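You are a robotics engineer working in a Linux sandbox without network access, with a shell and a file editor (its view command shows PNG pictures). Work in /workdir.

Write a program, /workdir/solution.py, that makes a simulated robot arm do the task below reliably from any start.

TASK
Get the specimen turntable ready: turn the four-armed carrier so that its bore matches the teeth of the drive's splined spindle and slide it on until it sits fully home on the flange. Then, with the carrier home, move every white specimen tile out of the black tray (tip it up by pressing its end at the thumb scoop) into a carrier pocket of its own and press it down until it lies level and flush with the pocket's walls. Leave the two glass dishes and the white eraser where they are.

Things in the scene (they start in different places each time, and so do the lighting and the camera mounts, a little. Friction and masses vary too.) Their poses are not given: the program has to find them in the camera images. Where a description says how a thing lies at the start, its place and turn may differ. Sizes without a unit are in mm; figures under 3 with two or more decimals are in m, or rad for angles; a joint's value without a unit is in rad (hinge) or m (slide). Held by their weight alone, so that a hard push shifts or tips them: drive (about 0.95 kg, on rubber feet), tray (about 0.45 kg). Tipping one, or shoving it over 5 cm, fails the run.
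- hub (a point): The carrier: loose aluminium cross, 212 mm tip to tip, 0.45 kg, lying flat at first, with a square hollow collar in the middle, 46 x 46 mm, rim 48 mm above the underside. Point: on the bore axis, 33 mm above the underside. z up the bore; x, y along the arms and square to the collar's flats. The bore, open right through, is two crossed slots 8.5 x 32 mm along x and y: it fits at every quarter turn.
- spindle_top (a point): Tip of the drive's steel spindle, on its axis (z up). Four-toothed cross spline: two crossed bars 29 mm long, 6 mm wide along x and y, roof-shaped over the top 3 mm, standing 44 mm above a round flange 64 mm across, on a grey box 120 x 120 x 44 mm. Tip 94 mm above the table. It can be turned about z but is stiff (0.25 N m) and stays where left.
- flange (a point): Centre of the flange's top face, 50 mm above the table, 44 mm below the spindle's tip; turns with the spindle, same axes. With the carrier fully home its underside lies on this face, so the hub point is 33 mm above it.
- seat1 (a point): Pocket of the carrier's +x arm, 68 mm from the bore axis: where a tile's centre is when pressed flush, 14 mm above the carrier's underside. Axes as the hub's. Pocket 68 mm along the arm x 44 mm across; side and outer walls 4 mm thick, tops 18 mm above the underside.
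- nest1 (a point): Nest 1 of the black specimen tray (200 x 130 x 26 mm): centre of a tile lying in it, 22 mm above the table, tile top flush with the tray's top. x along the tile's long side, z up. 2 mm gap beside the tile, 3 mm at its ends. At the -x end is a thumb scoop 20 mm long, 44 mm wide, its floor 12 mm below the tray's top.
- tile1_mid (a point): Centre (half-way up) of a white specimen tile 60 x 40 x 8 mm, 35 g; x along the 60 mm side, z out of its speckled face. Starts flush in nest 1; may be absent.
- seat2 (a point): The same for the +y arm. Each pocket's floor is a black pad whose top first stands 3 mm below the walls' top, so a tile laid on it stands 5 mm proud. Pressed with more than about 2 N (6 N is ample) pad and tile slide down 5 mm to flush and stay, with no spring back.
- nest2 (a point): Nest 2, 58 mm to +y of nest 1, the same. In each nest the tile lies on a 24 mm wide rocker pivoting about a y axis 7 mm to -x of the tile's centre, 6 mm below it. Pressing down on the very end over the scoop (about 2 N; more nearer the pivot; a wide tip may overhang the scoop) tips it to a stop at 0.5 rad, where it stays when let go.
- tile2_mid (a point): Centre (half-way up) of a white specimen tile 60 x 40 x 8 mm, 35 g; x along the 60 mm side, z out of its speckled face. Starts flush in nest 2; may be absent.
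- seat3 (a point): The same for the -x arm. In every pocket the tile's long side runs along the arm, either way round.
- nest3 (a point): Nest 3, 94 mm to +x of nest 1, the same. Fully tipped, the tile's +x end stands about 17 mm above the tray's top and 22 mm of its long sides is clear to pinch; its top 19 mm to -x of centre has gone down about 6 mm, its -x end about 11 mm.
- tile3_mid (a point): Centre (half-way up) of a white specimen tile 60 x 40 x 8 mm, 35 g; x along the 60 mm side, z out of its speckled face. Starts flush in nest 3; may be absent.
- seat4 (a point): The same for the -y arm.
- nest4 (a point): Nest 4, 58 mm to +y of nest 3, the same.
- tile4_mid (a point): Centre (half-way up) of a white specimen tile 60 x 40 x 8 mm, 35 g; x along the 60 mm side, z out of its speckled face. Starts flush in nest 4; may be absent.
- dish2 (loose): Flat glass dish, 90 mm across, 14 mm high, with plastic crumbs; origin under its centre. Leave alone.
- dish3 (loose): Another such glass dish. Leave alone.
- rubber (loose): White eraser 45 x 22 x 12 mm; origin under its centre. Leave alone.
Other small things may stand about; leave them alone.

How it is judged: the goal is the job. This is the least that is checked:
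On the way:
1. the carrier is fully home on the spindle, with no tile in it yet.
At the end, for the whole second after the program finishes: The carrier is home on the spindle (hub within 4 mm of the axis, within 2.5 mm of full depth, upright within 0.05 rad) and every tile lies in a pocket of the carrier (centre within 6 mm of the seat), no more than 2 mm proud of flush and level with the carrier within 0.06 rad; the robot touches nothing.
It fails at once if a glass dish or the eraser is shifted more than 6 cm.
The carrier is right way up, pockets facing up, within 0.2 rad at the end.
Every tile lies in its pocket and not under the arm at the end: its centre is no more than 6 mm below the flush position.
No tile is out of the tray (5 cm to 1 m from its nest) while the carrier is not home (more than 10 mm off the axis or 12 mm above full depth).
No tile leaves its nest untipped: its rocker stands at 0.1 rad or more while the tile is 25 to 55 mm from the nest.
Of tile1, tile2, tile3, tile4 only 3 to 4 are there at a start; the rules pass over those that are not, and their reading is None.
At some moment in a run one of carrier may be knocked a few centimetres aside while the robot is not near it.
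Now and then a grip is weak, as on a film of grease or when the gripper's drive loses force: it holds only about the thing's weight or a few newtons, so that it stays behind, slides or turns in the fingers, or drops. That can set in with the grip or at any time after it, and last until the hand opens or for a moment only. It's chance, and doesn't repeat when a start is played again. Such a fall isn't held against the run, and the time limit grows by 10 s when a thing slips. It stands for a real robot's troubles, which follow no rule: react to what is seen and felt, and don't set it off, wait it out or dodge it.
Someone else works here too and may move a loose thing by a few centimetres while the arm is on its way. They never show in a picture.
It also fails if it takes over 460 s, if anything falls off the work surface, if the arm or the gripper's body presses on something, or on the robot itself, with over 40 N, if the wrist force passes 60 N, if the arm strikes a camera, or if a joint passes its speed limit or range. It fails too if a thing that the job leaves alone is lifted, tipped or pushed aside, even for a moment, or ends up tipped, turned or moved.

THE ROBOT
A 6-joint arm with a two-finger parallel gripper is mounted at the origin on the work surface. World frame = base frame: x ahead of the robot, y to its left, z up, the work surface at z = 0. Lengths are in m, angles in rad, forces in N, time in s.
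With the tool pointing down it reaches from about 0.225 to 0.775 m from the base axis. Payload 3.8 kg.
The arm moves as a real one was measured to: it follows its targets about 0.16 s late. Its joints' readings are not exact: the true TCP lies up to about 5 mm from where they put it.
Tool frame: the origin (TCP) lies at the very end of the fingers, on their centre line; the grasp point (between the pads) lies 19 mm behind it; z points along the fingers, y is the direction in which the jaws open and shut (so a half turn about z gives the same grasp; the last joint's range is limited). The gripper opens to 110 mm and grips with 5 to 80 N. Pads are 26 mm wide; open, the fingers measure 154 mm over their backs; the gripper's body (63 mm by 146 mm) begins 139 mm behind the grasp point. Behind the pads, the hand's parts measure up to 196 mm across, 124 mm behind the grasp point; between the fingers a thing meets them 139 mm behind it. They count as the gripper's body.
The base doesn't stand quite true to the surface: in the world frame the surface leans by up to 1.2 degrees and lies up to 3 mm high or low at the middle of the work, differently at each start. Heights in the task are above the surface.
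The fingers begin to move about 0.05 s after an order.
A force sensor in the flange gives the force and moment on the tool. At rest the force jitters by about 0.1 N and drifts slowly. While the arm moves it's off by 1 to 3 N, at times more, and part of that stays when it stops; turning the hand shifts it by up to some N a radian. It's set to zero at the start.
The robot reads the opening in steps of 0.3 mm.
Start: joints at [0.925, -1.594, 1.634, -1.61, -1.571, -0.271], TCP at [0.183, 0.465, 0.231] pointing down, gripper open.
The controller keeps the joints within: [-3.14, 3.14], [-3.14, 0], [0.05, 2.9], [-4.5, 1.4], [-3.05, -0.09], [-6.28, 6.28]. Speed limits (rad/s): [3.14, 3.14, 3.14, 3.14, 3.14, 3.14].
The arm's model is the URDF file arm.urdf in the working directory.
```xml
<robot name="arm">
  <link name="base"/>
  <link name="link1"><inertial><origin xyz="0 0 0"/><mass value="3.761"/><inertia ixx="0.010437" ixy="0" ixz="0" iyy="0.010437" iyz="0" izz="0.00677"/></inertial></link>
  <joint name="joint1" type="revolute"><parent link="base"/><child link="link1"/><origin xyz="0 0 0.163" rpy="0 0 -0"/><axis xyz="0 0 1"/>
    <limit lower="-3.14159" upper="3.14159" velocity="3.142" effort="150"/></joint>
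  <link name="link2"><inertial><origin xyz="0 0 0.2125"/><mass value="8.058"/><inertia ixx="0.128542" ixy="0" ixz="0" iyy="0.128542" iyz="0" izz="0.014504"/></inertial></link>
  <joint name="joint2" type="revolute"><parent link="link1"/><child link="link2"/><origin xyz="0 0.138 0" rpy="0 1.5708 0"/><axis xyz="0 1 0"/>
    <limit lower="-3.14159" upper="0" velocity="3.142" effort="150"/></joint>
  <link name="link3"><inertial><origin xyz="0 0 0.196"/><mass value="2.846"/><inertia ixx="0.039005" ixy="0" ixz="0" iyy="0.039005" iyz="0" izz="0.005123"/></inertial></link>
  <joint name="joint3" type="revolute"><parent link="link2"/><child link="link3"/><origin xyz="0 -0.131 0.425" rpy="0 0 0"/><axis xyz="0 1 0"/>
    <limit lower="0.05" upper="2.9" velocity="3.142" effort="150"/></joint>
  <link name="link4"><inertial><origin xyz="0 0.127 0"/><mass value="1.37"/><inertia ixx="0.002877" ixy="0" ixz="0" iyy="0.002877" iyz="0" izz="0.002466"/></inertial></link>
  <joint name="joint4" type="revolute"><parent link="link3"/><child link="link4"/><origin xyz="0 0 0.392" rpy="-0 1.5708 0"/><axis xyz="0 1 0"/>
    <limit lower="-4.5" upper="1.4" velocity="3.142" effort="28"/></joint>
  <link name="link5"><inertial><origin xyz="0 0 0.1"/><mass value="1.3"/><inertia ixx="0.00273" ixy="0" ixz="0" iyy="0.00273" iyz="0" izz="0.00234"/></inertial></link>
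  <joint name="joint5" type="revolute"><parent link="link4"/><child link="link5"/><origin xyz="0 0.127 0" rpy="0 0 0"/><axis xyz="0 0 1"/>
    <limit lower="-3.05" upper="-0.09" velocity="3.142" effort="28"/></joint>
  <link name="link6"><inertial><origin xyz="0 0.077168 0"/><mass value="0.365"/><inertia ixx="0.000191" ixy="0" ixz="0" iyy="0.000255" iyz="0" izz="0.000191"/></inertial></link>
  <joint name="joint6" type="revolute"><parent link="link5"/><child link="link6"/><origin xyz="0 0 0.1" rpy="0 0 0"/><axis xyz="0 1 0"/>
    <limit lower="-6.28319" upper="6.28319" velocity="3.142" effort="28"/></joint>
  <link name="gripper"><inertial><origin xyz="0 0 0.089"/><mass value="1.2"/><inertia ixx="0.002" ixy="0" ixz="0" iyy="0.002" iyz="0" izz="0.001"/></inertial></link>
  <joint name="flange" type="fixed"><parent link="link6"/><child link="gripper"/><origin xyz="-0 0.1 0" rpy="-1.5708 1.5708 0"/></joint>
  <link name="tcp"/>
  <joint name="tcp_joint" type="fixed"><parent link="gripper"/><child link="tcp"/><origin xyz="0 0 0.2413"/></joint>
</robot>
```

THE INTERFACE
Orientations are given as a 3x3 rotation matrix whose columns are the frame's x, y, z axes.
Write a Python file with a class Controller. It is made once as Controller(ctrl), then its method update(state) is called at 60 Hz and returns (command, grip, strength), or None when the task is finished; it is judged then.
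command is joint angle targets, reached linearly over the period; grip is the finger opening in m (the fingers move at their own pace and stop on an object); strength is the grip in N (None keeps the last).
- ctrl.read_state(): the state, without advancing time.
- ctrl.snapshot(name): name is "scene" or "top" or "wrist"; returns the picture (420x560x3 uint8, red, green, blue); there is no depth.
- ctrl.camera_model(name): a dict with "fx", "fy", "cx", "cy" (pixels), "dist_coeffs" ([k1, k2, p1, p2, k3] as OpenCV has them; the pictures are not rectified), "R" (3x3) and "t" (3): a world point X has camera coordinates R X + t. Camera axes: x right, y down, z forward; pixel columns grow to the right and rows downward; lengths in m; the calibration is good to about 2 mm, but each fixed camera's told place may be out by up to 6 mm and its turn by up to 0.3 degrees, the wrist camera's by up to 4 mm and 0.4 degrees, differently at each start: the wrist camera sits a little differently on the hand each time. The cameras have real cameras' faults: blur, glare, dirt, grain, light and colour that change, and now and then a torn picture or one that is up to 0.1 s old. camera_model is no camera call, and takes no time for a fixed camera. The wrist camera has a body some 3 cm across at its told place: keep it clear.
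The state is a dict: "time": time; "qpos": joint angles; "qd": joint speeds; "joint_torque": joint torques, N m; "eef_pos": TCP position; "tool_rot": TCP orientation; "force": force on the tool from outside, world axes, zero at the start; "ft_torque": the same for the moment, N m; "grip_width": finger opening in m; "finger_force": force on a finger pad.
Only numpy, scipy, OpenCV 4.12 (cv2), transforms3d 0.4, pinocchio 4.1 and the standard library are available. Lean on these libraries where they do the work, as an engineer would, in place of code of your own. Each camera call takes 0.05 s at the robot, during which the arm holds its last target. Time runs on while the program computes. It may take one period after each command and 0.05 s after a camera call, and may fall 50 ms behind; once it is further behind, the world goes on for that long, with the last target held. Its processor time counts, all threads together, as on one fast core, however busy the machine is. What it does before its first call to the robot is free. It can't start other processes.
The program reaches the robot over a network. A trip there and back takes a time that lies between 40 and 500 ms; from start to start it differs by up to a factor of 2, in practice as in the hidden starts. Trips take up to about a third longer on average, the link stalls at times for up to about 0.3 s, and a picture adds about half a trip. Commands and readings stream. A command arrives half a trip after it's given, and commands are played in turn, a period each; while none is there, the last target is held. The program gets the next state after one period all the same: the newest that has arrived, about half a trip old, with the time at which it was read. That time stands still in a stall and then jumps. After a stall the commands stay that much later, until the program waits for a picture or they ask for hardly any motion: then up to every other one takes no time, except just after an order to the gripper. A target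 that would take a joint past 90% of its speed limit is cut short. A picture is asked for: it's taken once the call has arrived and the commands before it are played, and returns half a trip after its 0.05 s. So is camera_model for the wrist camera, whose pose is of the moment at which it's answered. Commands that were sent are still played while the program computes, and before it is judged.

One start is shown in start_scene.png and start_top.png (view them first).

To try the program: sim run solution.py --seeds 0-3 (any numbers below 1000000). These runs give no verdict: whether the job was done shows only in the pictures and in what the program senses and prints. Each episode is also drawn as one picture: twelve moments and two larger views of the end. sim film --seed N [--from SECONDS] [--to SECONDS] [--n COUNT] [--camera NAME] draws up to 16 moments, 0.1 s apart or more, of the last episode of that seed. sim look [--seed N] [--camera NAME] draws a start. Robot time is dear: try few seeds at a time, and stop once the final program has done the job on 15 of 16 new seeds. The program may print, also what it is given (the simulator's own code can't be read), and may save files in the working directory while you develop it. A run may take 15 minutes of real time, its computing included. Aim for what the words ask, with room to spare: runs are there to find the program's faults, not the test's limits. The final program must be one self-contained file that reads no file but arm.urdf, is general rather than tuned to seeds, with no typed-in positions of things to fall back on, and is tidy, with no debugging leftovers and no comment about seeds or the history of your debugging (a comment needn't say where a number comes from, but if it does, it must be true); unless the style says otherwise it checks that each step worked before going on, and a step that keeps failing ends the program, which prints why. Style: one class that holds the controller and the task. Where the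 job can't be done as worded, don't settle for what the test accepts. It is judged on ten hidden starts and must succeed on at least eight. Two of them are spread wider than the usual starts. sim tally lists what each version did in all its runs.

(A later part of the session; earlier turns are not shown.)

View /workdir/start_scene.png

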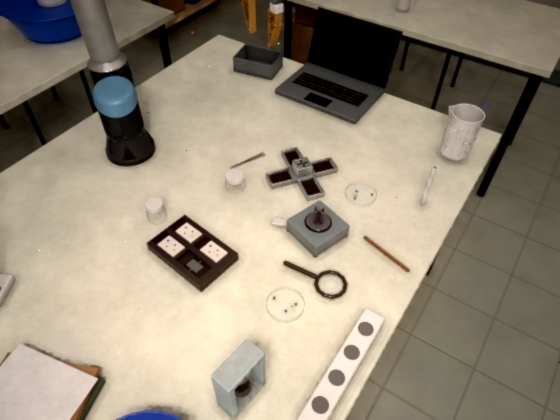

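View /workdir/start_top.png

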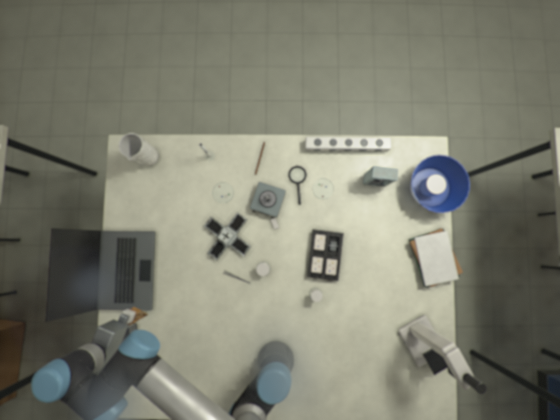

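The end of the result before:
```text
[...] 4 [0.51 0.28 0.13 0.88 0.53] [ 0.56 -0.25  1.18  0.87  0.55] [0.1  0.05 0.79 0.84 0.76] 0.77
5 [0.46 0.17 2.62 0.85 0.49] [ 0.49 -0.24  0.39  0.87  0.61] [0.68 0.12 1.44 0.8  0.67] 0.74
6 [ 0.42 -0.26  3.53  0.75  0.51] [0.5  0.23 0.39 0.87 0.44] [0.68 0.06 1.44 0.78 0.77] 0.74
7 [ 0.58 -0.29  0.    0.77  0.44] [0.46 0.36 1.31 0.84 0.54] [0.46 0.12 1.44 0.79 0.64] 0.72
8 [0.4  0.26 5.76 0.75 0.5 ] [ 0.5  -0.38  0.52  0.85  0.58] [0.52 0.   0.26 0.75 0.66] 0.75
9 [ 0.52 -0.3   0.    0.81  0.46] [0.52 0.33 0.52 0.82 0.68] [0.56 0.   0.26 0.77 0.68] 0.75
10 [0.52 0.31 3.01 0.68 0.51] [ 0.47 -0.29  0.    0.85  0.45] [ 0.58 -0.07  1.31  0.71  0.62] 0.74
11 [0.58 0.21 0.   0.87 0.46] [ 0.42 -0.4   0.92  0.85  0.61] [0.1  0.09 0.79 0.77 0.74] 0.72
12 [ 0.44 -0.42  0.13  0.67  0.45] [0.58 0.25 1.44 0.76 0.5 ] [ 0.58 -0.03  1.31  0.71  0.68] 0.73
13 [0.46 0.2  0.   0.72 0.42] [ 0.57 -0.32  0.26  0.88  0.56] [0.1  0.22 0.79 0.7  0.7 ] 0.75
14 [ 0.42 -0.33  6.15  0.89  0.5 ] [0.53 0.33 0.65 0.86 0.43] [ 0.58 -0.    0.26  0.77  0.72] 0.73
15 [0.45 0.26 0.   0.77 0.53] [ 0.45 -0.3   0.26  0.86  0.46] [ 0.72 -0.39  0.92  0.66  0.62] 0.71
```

```bash
cd /workdir; time sim run dev/p2.py --seeds 0,1,5,9; python3 -c "
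exec(open('dev/base.py').read())
for s in (0,5):
  D=pickle.load(open(f'data/v{s}.pkl','rb'))
  I=[v[1][...,::-1] for v in D['views'] if v[0] in PL]
  I=[(np.clip(i/np.percentile(i,99.5),0,1)**.6*255).astype('u1') for i in I]
  cv2.imwrite(f'm{s}.jpg',np.vstack([np.hstack(I[i:i+3]) for i in range(0,9,3)]))
  a,b=D['i0'];print(D['log'][b-80:b:4]*[1,1e3,1e3,1e3,1,1,1,1e3,1e3,1e3,1e3,1])
"
```

View /workdir/m0.jpg

View /workdir/m5.jpg

```text
seed 0: ran (35.08 s, 0.85 s of it while the program computed)
  peaks (forces smoothed over 0.04 s; joint_speed as a share of its limit): {'wrist_N': 12.16, 'joint_speed': 0.73}
seed 1: ran (39.09 s, 0.82 s of it while the program computed)
  peaks (forces smoothed over 0.04 s; joint_speed as a share of its limit): {'wrist_N': 14.42, 'joint_speed': 0.73}
seed 5: ran (39.23 s, 0.82 s of it while the program computed)
  peaks (forces smoothed over 0.04 s; joint_speed as a share of its limit): {'wrist_N': 19.42, 'joint_speed': 0.74}; upsets: ['carrier knocked at 24.4 s']
seed 9: ran (39.23 s, 0.82 s of it while the program computed)
  peaks (forces smoothed over 0.04 s; joint_speed as a share of its limit): {'wrist_N': 16.44, 'joint_speed': 0.73}; upsets: ['carrier was moved 22 mm at 3.1 s']
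seed 0 drawn, picture: /workdir/pics/film_22_0.png
seed 1 drawn, picture: /workdir/pics/film_22_1.png
seed 5 drawn, picture: /workdir/pics/film_22_5.png
seed 9 drawn, picture: /workdir/pics/film_22_9.png
4 run
[[ 15.1167 532.0323 376.0137  35.3854  -1.7906 -21.7771   1.3023 532.     376.      33.8      0.526    0.5531]
 [ 15.1833 532.0664 376.0284  35.1936  -2.358  -21.6965   2.6331 532.     376.      33.5333   0.526    1.1638]
 [ 15.25   532.1073 376.0544  35.0379  -2.5258 -21.9962   4.2049 532.     376.      33.3333   0.526    1.8275]
 [ 15.3167 532.1505 376.0686  34.881   -2.8889 -22.6067   5.3796 532.     376.      33.3333   0.526    2.5216]
 [ 15.3833 532.1853 376.0876  34.7229  -3.6012 -22.8537   6.6669 532.     376.      33.3333   0.526    3.2544]
 [ 15.45   532.2213 376.1115  34.5802  -3.7028 -22.6981   8.4132 532.     376.      33.3333   0.526    4.0226]
 [ 15.5167 532.2638 376.1254  34.4341  -4.8665 -23.5316   9.9253 532.     376.      33.3333   0.526    4.8197]
 [ 15.5833 532.2896 376.1404  34.3455  -4.8427 -23.558   10.9065 532.     376.      33.3333   0.526    5.3772]
 [ 15.65   532.3053 376.1427  34.3029  -4.8248 -23.8663  11.3425 532.     376.      33.3333   0.526    5.5988]
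 [ 15.7167 532.3064 376.1516  34.2866  -4.9446 -23.5657  11.547  532.     376.      33.3333   0.526    5.6839]
 [ 15.7833 532.3064 376.1516  34.2793  -4.8634 -23.6076  11.5824 532.     376.      33.3333   0.526    5.7179]
 [ 15.85   532.3083 376.1524  34.2763  -5.1796 -23.4722  11.8128 532.     376.      33.3333   0.526    5.7319]
 [ 15.9167 532.3135 376.1546  34.2852  -5.2661 -23.8086  11.6454 532.     376.      33.3333   0.526    5.7378]
 [ 15.9833 532.3135 376.1546  34.2852  -5.0324 -23.4393  11.521  532.     376.      33.3333   0.526    5.74  ]
 [ 16.05   532.3172 376.1562  34.2864  -5.3994 -23.5974  11.5669 532.     376.      33.3333   0.526    5.7417]
 [ 16.1167 532.3158 376.1556  34.2787  -5.1288 -23.5983  11.5453 532.     376.      33.3333   0.526    5.742 ]
 [ 16.1833 532.3172 376.1562  34.2864  -5.3393 -23.7168  11.695  532.     376.      33.3333   0.526    5.742 ]
 [ 16.25   532.3158 376.1556  34.2787  -5.0776 -23.6362  11.4973 532.     376.      33.3333   0.526    5.7423]
 [ 16.3167 532.3172 376.1562  34.2864  -5.377  -23.4933  11.6039 532.     376.      33.3333   0.526    5.7424]
 [ 16.3833 532.3158 376.1556  34.2787  -5.2071 -23.6087  11.8152 532.     376.      33.3333   0.526    5.7424]]
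[[ 17.5667 460.0167 172.0029  30.1219   3.4463  -7.7496   0.6166 460.     172.      28.1333   0.526    0.353 ]
 [ 17.6333 460.0563 172.0077  29.9024   3.0527  -7.7985   2.3159 460.     172.      27.8667   0.526    1.0582]
 [ 17.7    460.1131 172.0123  29.7148   2.5723  -7.9709   3.4376 460.     172.      27.6667   0.526    1.8849]
 [ 17.7667 460.1627 172.022   29.5361   2.2311  -7.6538   5.3196 460.     172.      27.6667   0.526    2.7786]
 [ 17.8333 460.208  172.0216  29.3523   1.5501  -7.8858   7.2931 460.     172.      27.6667   0.526    3.7347]
 [ 17.9    460.2558 172.0328  29.1821   0.821   -8.3059   9.2343 460.     172.      27.6667   0.526    4.7519]
 [ 17.9667 460.2989 172.0379  29.0069   0.0502  -8.1591  11.285  460.     172.      27.6667   0.526    5.8263]
 [ 18.0333 460.3476 172.0435  28.8469  -0.7604  -8.2485  14.2638 460.     172.      27.6667   0.526    6.9527]
 [ 18.1    460.3923 172.0487  28.6942  -1.5652  -8.3528  16.1453 460.     172.      27.6667   0.526    8.0563]
 [ 18.1667 460.4216 172.0527  28.6123  -2.2771  -8.948   17.2945 460.     172.      27.6667   0.526    8.6776]
 [ 18.2333 460.4362 172.0555  28.5742  -2.7933  -8.8476  17.8933 460.     172.      27.6667   0.526    8.9352]
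 [ 18.3    460.4381 172.0556  28.5621  -2.6392  -8.9033  18.166  460.     172.      27.6667   0.526    9.038 ]
 [ 18.3667 460.4444 172.0577  28.5561  -2.7884  -8.8673  18.5907 460.     172.      27.6667   0.526    9.0797]
 [ 18.4333 460.4439 172.052   28.5522  -2.4964  -8.7116  18.4165 460.     172.      27.6667   0.526    9.0973]
 [ 18.5    460.4413 172.0518  28.5483  -2.682   -8.7378  18.3977 460.     172.      27.6667   0.526    9.104 ]
 [ 18.5667 460.4413 172.0518  28.5483  -2.535   -8.6331  18.4478 460.     172.      27.6667   0.526    9.1074]
 [ 18.6333 460.4454 172.0521  28.5495  -2.9193  -8.5572  18.3843 460.     172.      27.6667   0.526    9.1087]
 [ 18.7    460.4454 172.0521  28.5495  -2.6155  -8.4534  18.413  460.     172.      27.6667   0.526    9.1093]
 [ 18.7667 460.4454 172.0521  28.5495  -3.0515  -8.5546  18.6432 460.     172.      27.6667   0.526    9.1095]
 [ 18.8333 460.4393 172.0573  28.5483  -2.878   -8.7493  18.3481 460.     172.      27.6667   0.526    9.1095]]

real	0m42.859s
user	0m0.018s
sys	0m0.007s
```

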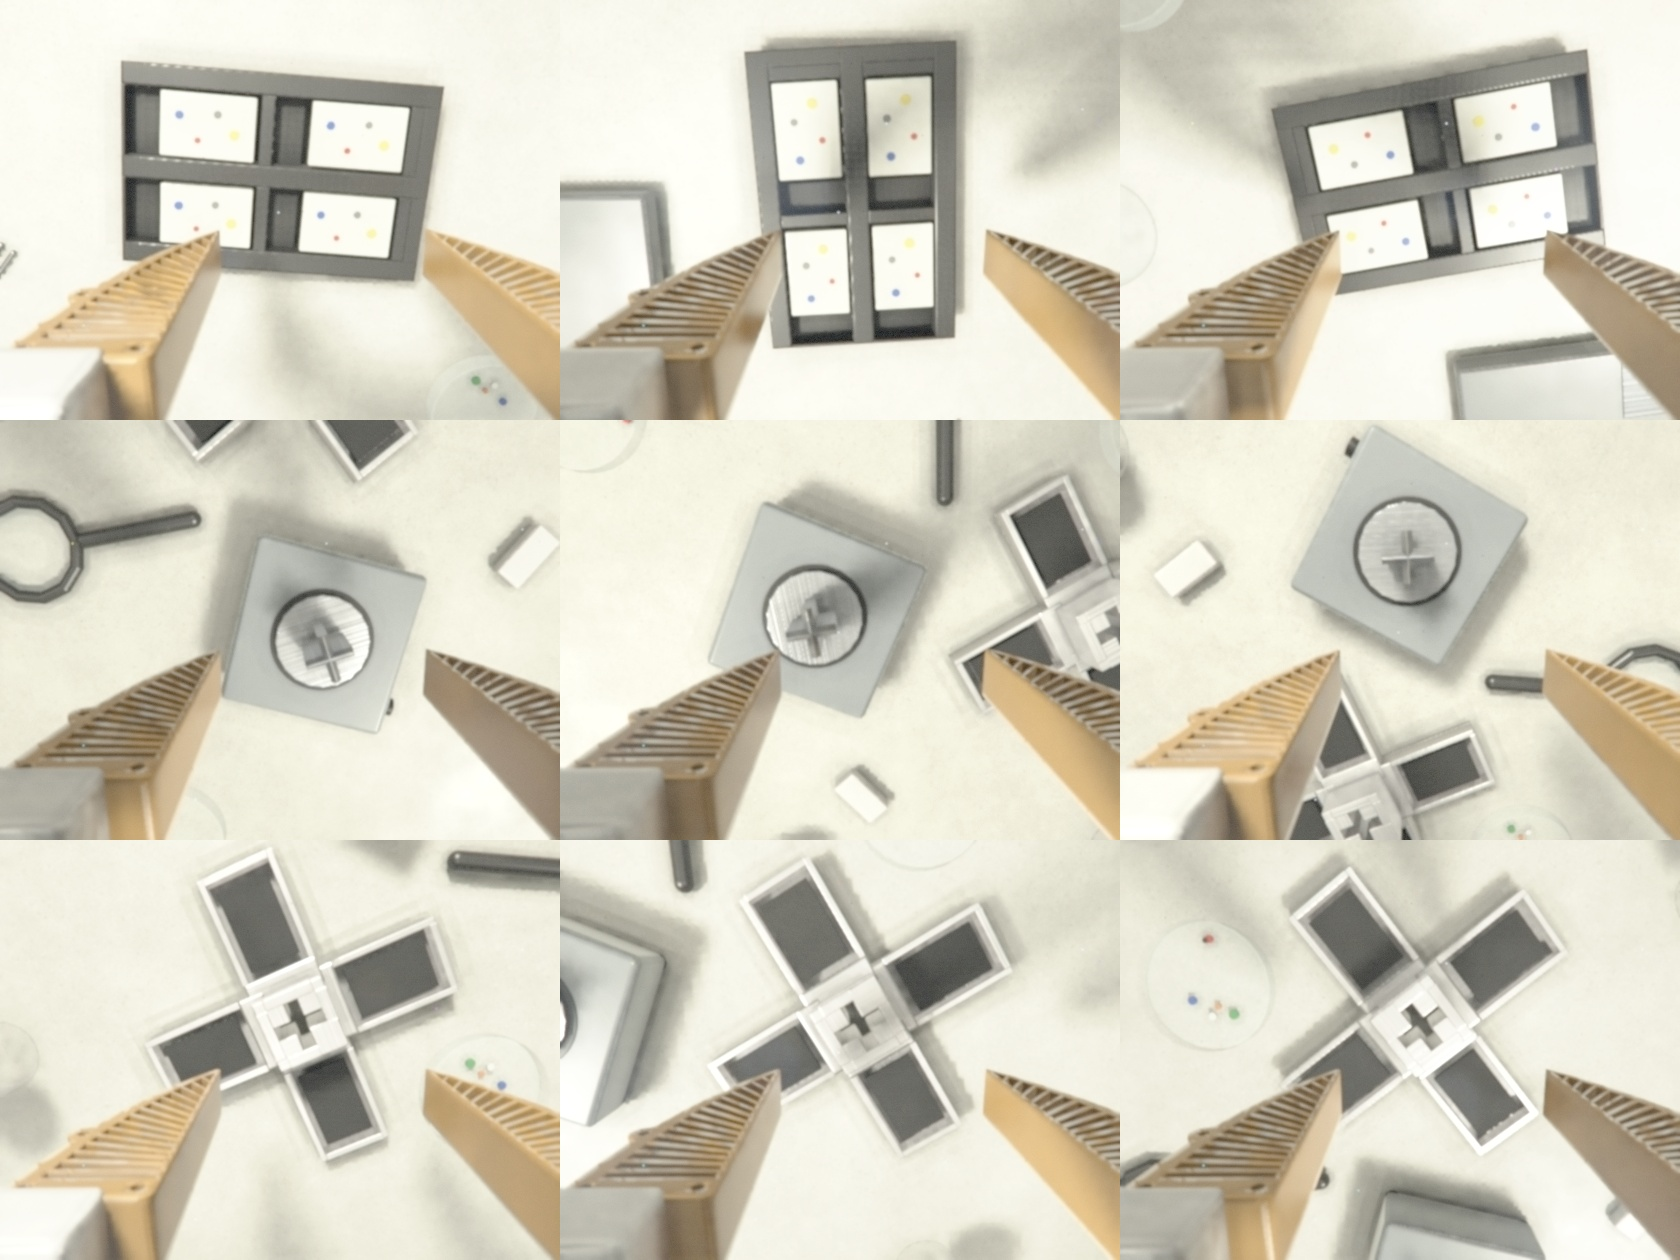

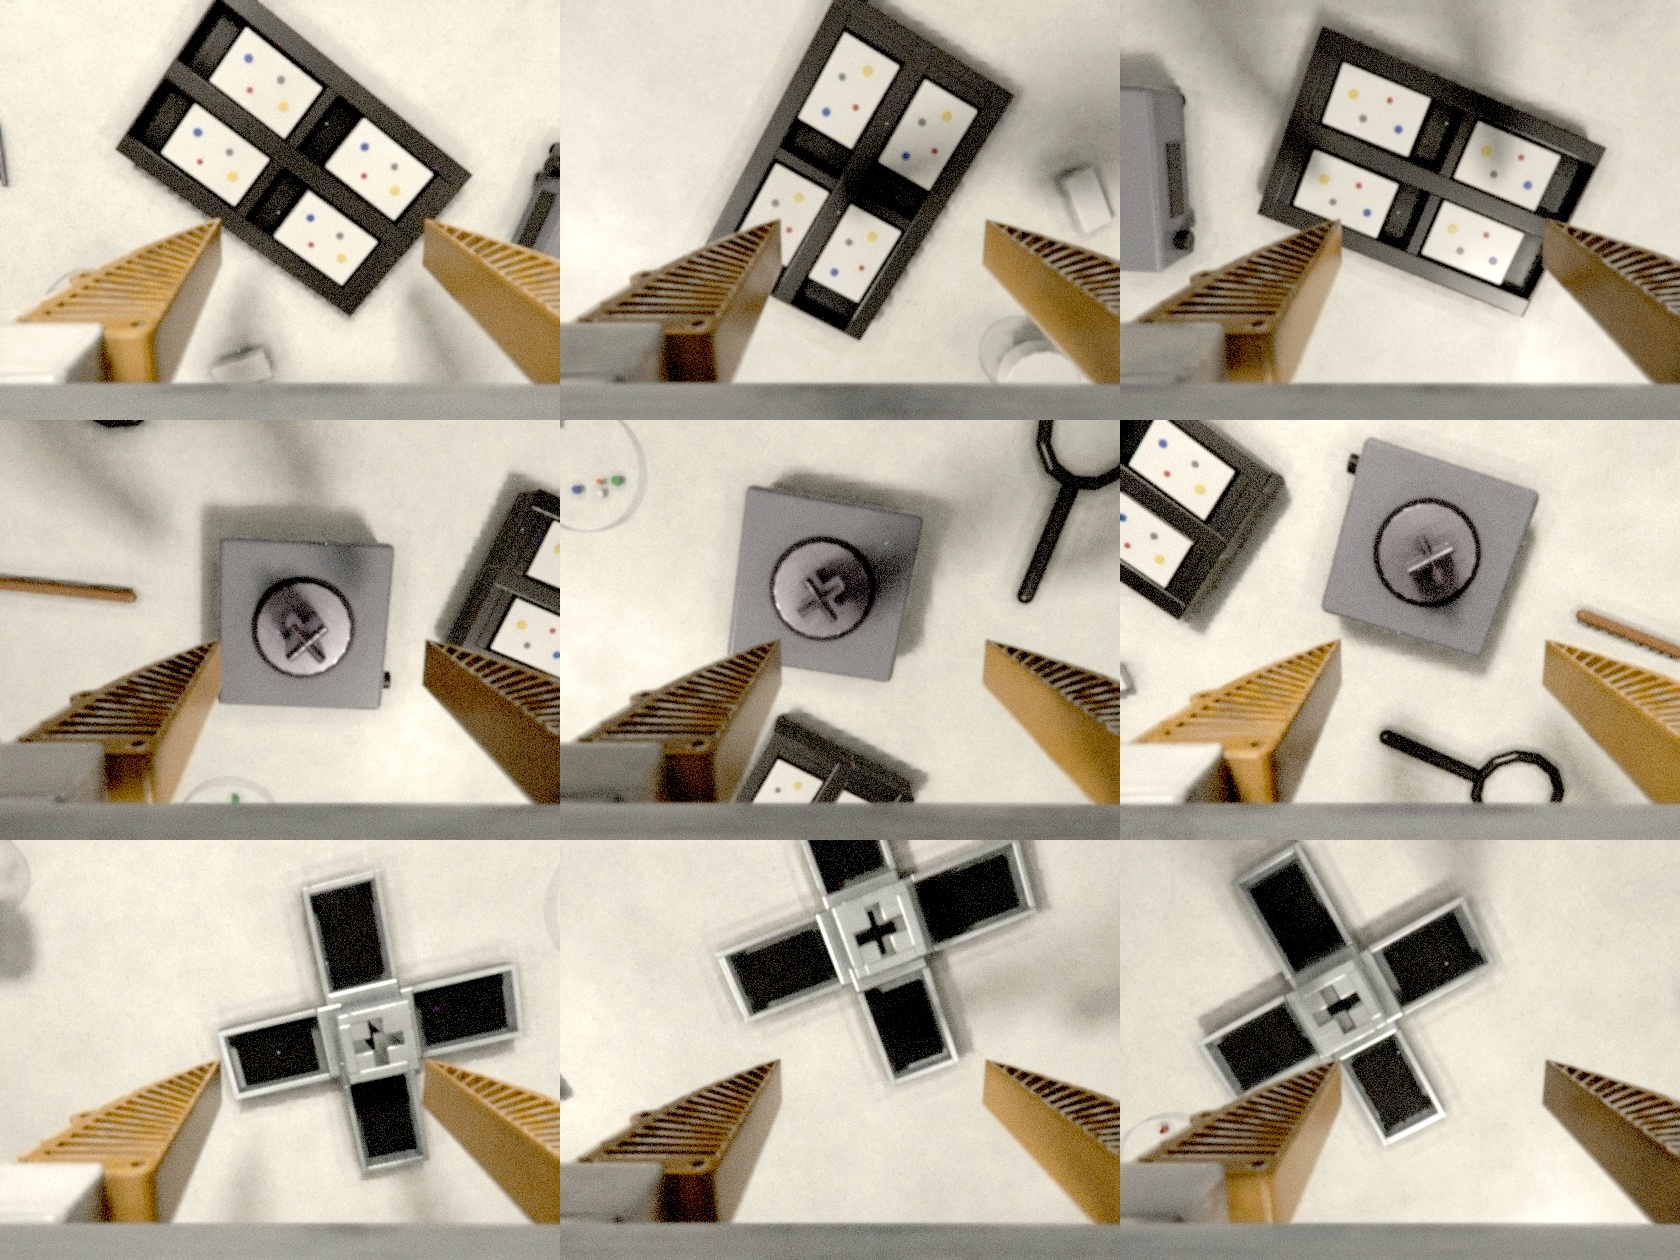

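```bash
cd /workdir; python3 -c "
exec(open('dev/base.py').read())
rows=[]
for s in (0,1,5,9):
  D=pickle.load(open(f'data/v{s}.pkl','rb'));r=[]
  class C:
    def read_state(s): return {'qpos':D['q0']}
  Base.run=lambda s:None;b=Base(C());W=np.eye(4);W[:3,:3]=D['wm']['R'];W[:3,3]=D['wm']['t'];M=np.linalg.inv(W@b.T)
  for n,im,st,q in [v for v in D['views'] if v[0]=='drive']+[v for v in D['views'] if v[0]=='carrier'][:1]:
    print(s,n,(st['qpos']-q)*1e3,(st['eef_pos']-b.fk(st['qpos'])[:3,3])*1e3,st['force'],st['ft_torque'])
    p=np.linalg.inv(b.fk(q)@M)@[*D['O'][n][:2],.05,1];u=p[:2]/p[2]*426.7+[283.4,207.4]
    i=cv2.getRectSubPix(im,(140,140) if n=='drive' else (280,140),tuple(u))[...,::-1];i=(np.clip(i/np.percentile(i,99.5),0,1)**.8*255).astype('u1')
    r.append(cv2.resize(i,None,fx=2.3,fy=2.3,interpolation=cv2.INTER_CUBIC))
  rows.append(np.hstack(r))
cv2.imwrite('m.jpg',np.vstack(rows))
"
```

View /workdir/m.jpg

```text
0 drive [-0.0004  0.0036 -0.0001  0.0085 -0.0036 -0.0047] [ 0.0005 -0.0001  0.0024] [ -1.5155 -21.2951   0.0577] [-0.7379  0.0354  0.1918]
0 drive [-0.003  -0.0031 -0.0043  0.     -0.0001  0.0007] [ 0.0014 -0.0012  0.0023] [ 8.5983 -8.3022 -0.2902] [-0.2918 -0.3267  0.1009]
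0 drive [ 0.0028 -0.0015 -0.0036  0.0003  0.007   0.0024] [ 0.0023 -0.0002  0.0025] [-5.7728  0.1555 -0.3625] [-0.0119  0.1903 -0.0046]
0 carrier [-0.0045 -0.0025 -0.0013 -0.0017  0.006   0.0071] [ 0.0022 -0.0007  0.0025] [-6.1338 -0.0315  0.1347] [-0.0266  0.1816 -0.0106]
1 drive [-0.0022  0.003  -0.0055  0.0025 -0.0036  0.0055] [ 0.0005 -0.0001  0.0025] [-10.453   10.8566   0.4687] [0.0575 0.0318 0.2285]
1 drive [ 0.0007  0.0023  0.0047 -0.0025 -0.0001  0.0043] [ 0.0014 -0.0012  0.0024] [-7.9321 -0.3743 -0.2529] [-0.0115  0.0249  0.0395]
1 drive [-0.0055 -0.001   0.0054  0.0027 -0.005   0.0061] [ 0.0023 -0.0002  0.0026] [1.8582 3.7746 0.1109] [ 0.0171 -0.0336  0.0156]
1 carrier [-0.003   0.0065 -0.0007  0.0016 -0.0038 -0.0033] [0.0024 0.0002 0.0023] [ 2.0792  2.9739 -0.0729] [ 0.0032 -0.0332  0.0255]
5 drive [ 0.0032 -0.0005  0.0035 -0.003   0.0078 -0.0012] [0.0006 0.0002 0.0029] [ 3.6867 -7.5915  0.7696] [-0.4872 -0.2365  0.3531]
5 drive [ 0.003   0.0033  0.0012 -0.0007 -0.      0.0067] [ 0.0014 -0.0009  0.0028] [ 5.3038 -1.3028 -0.238 ] [-0.081  -0.3398  0.1455]
5 drive [-0.0046  0.0031 -0.0005 -0.0073 -0.0044 -0.005 ] [0.0023 0.     0.0029] [-2.0708 -1.0886  0.0053] [-0.0855  0.091   0.0108]
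5 carrier [ 0.0005  0.0061 -0.0007  0.0007  0.0056  0.0002] [ 0.002  -0.0009  0.0024] [-1.7177 -1.391   0.3574] [-0.1089  0.0799 -0.011 ]
9 drive [-0.0016  0.0046  0.0007 -0.0053 -0.0035 -0.0059] [ 0.0005 -0.0001  0.0023] [-8.7943  0.8024  0.029 ] [-0.0126 -0.0771 -0.1187]
9 drive [ 0.0006  0.0031  0.0021 -0.0006 -0.0001  0.0043] [ 0.0014 -0.0013  0.0022] [-3.5914 -3.3433 -0.5059] [ 0.0248 -0.0415 -0.0942]
9 drive [ 0.0039 -0.0019 -0.0038  0.0007 -0.0051  0.0036] [ 0.0023 -0.0003  0.0024] [-0.3657  2.0723 -0.3579] [-0.0346 -0.0279  0.0285]
9 carrier [-0.0008  0.0085  0.0014  0.0094 -0.0031 -0.0011] [0.0023 0.0006 0.0026] [-0.1641  2.1577  0.1145] [-0.0098 -0.0078  0.0325]
```

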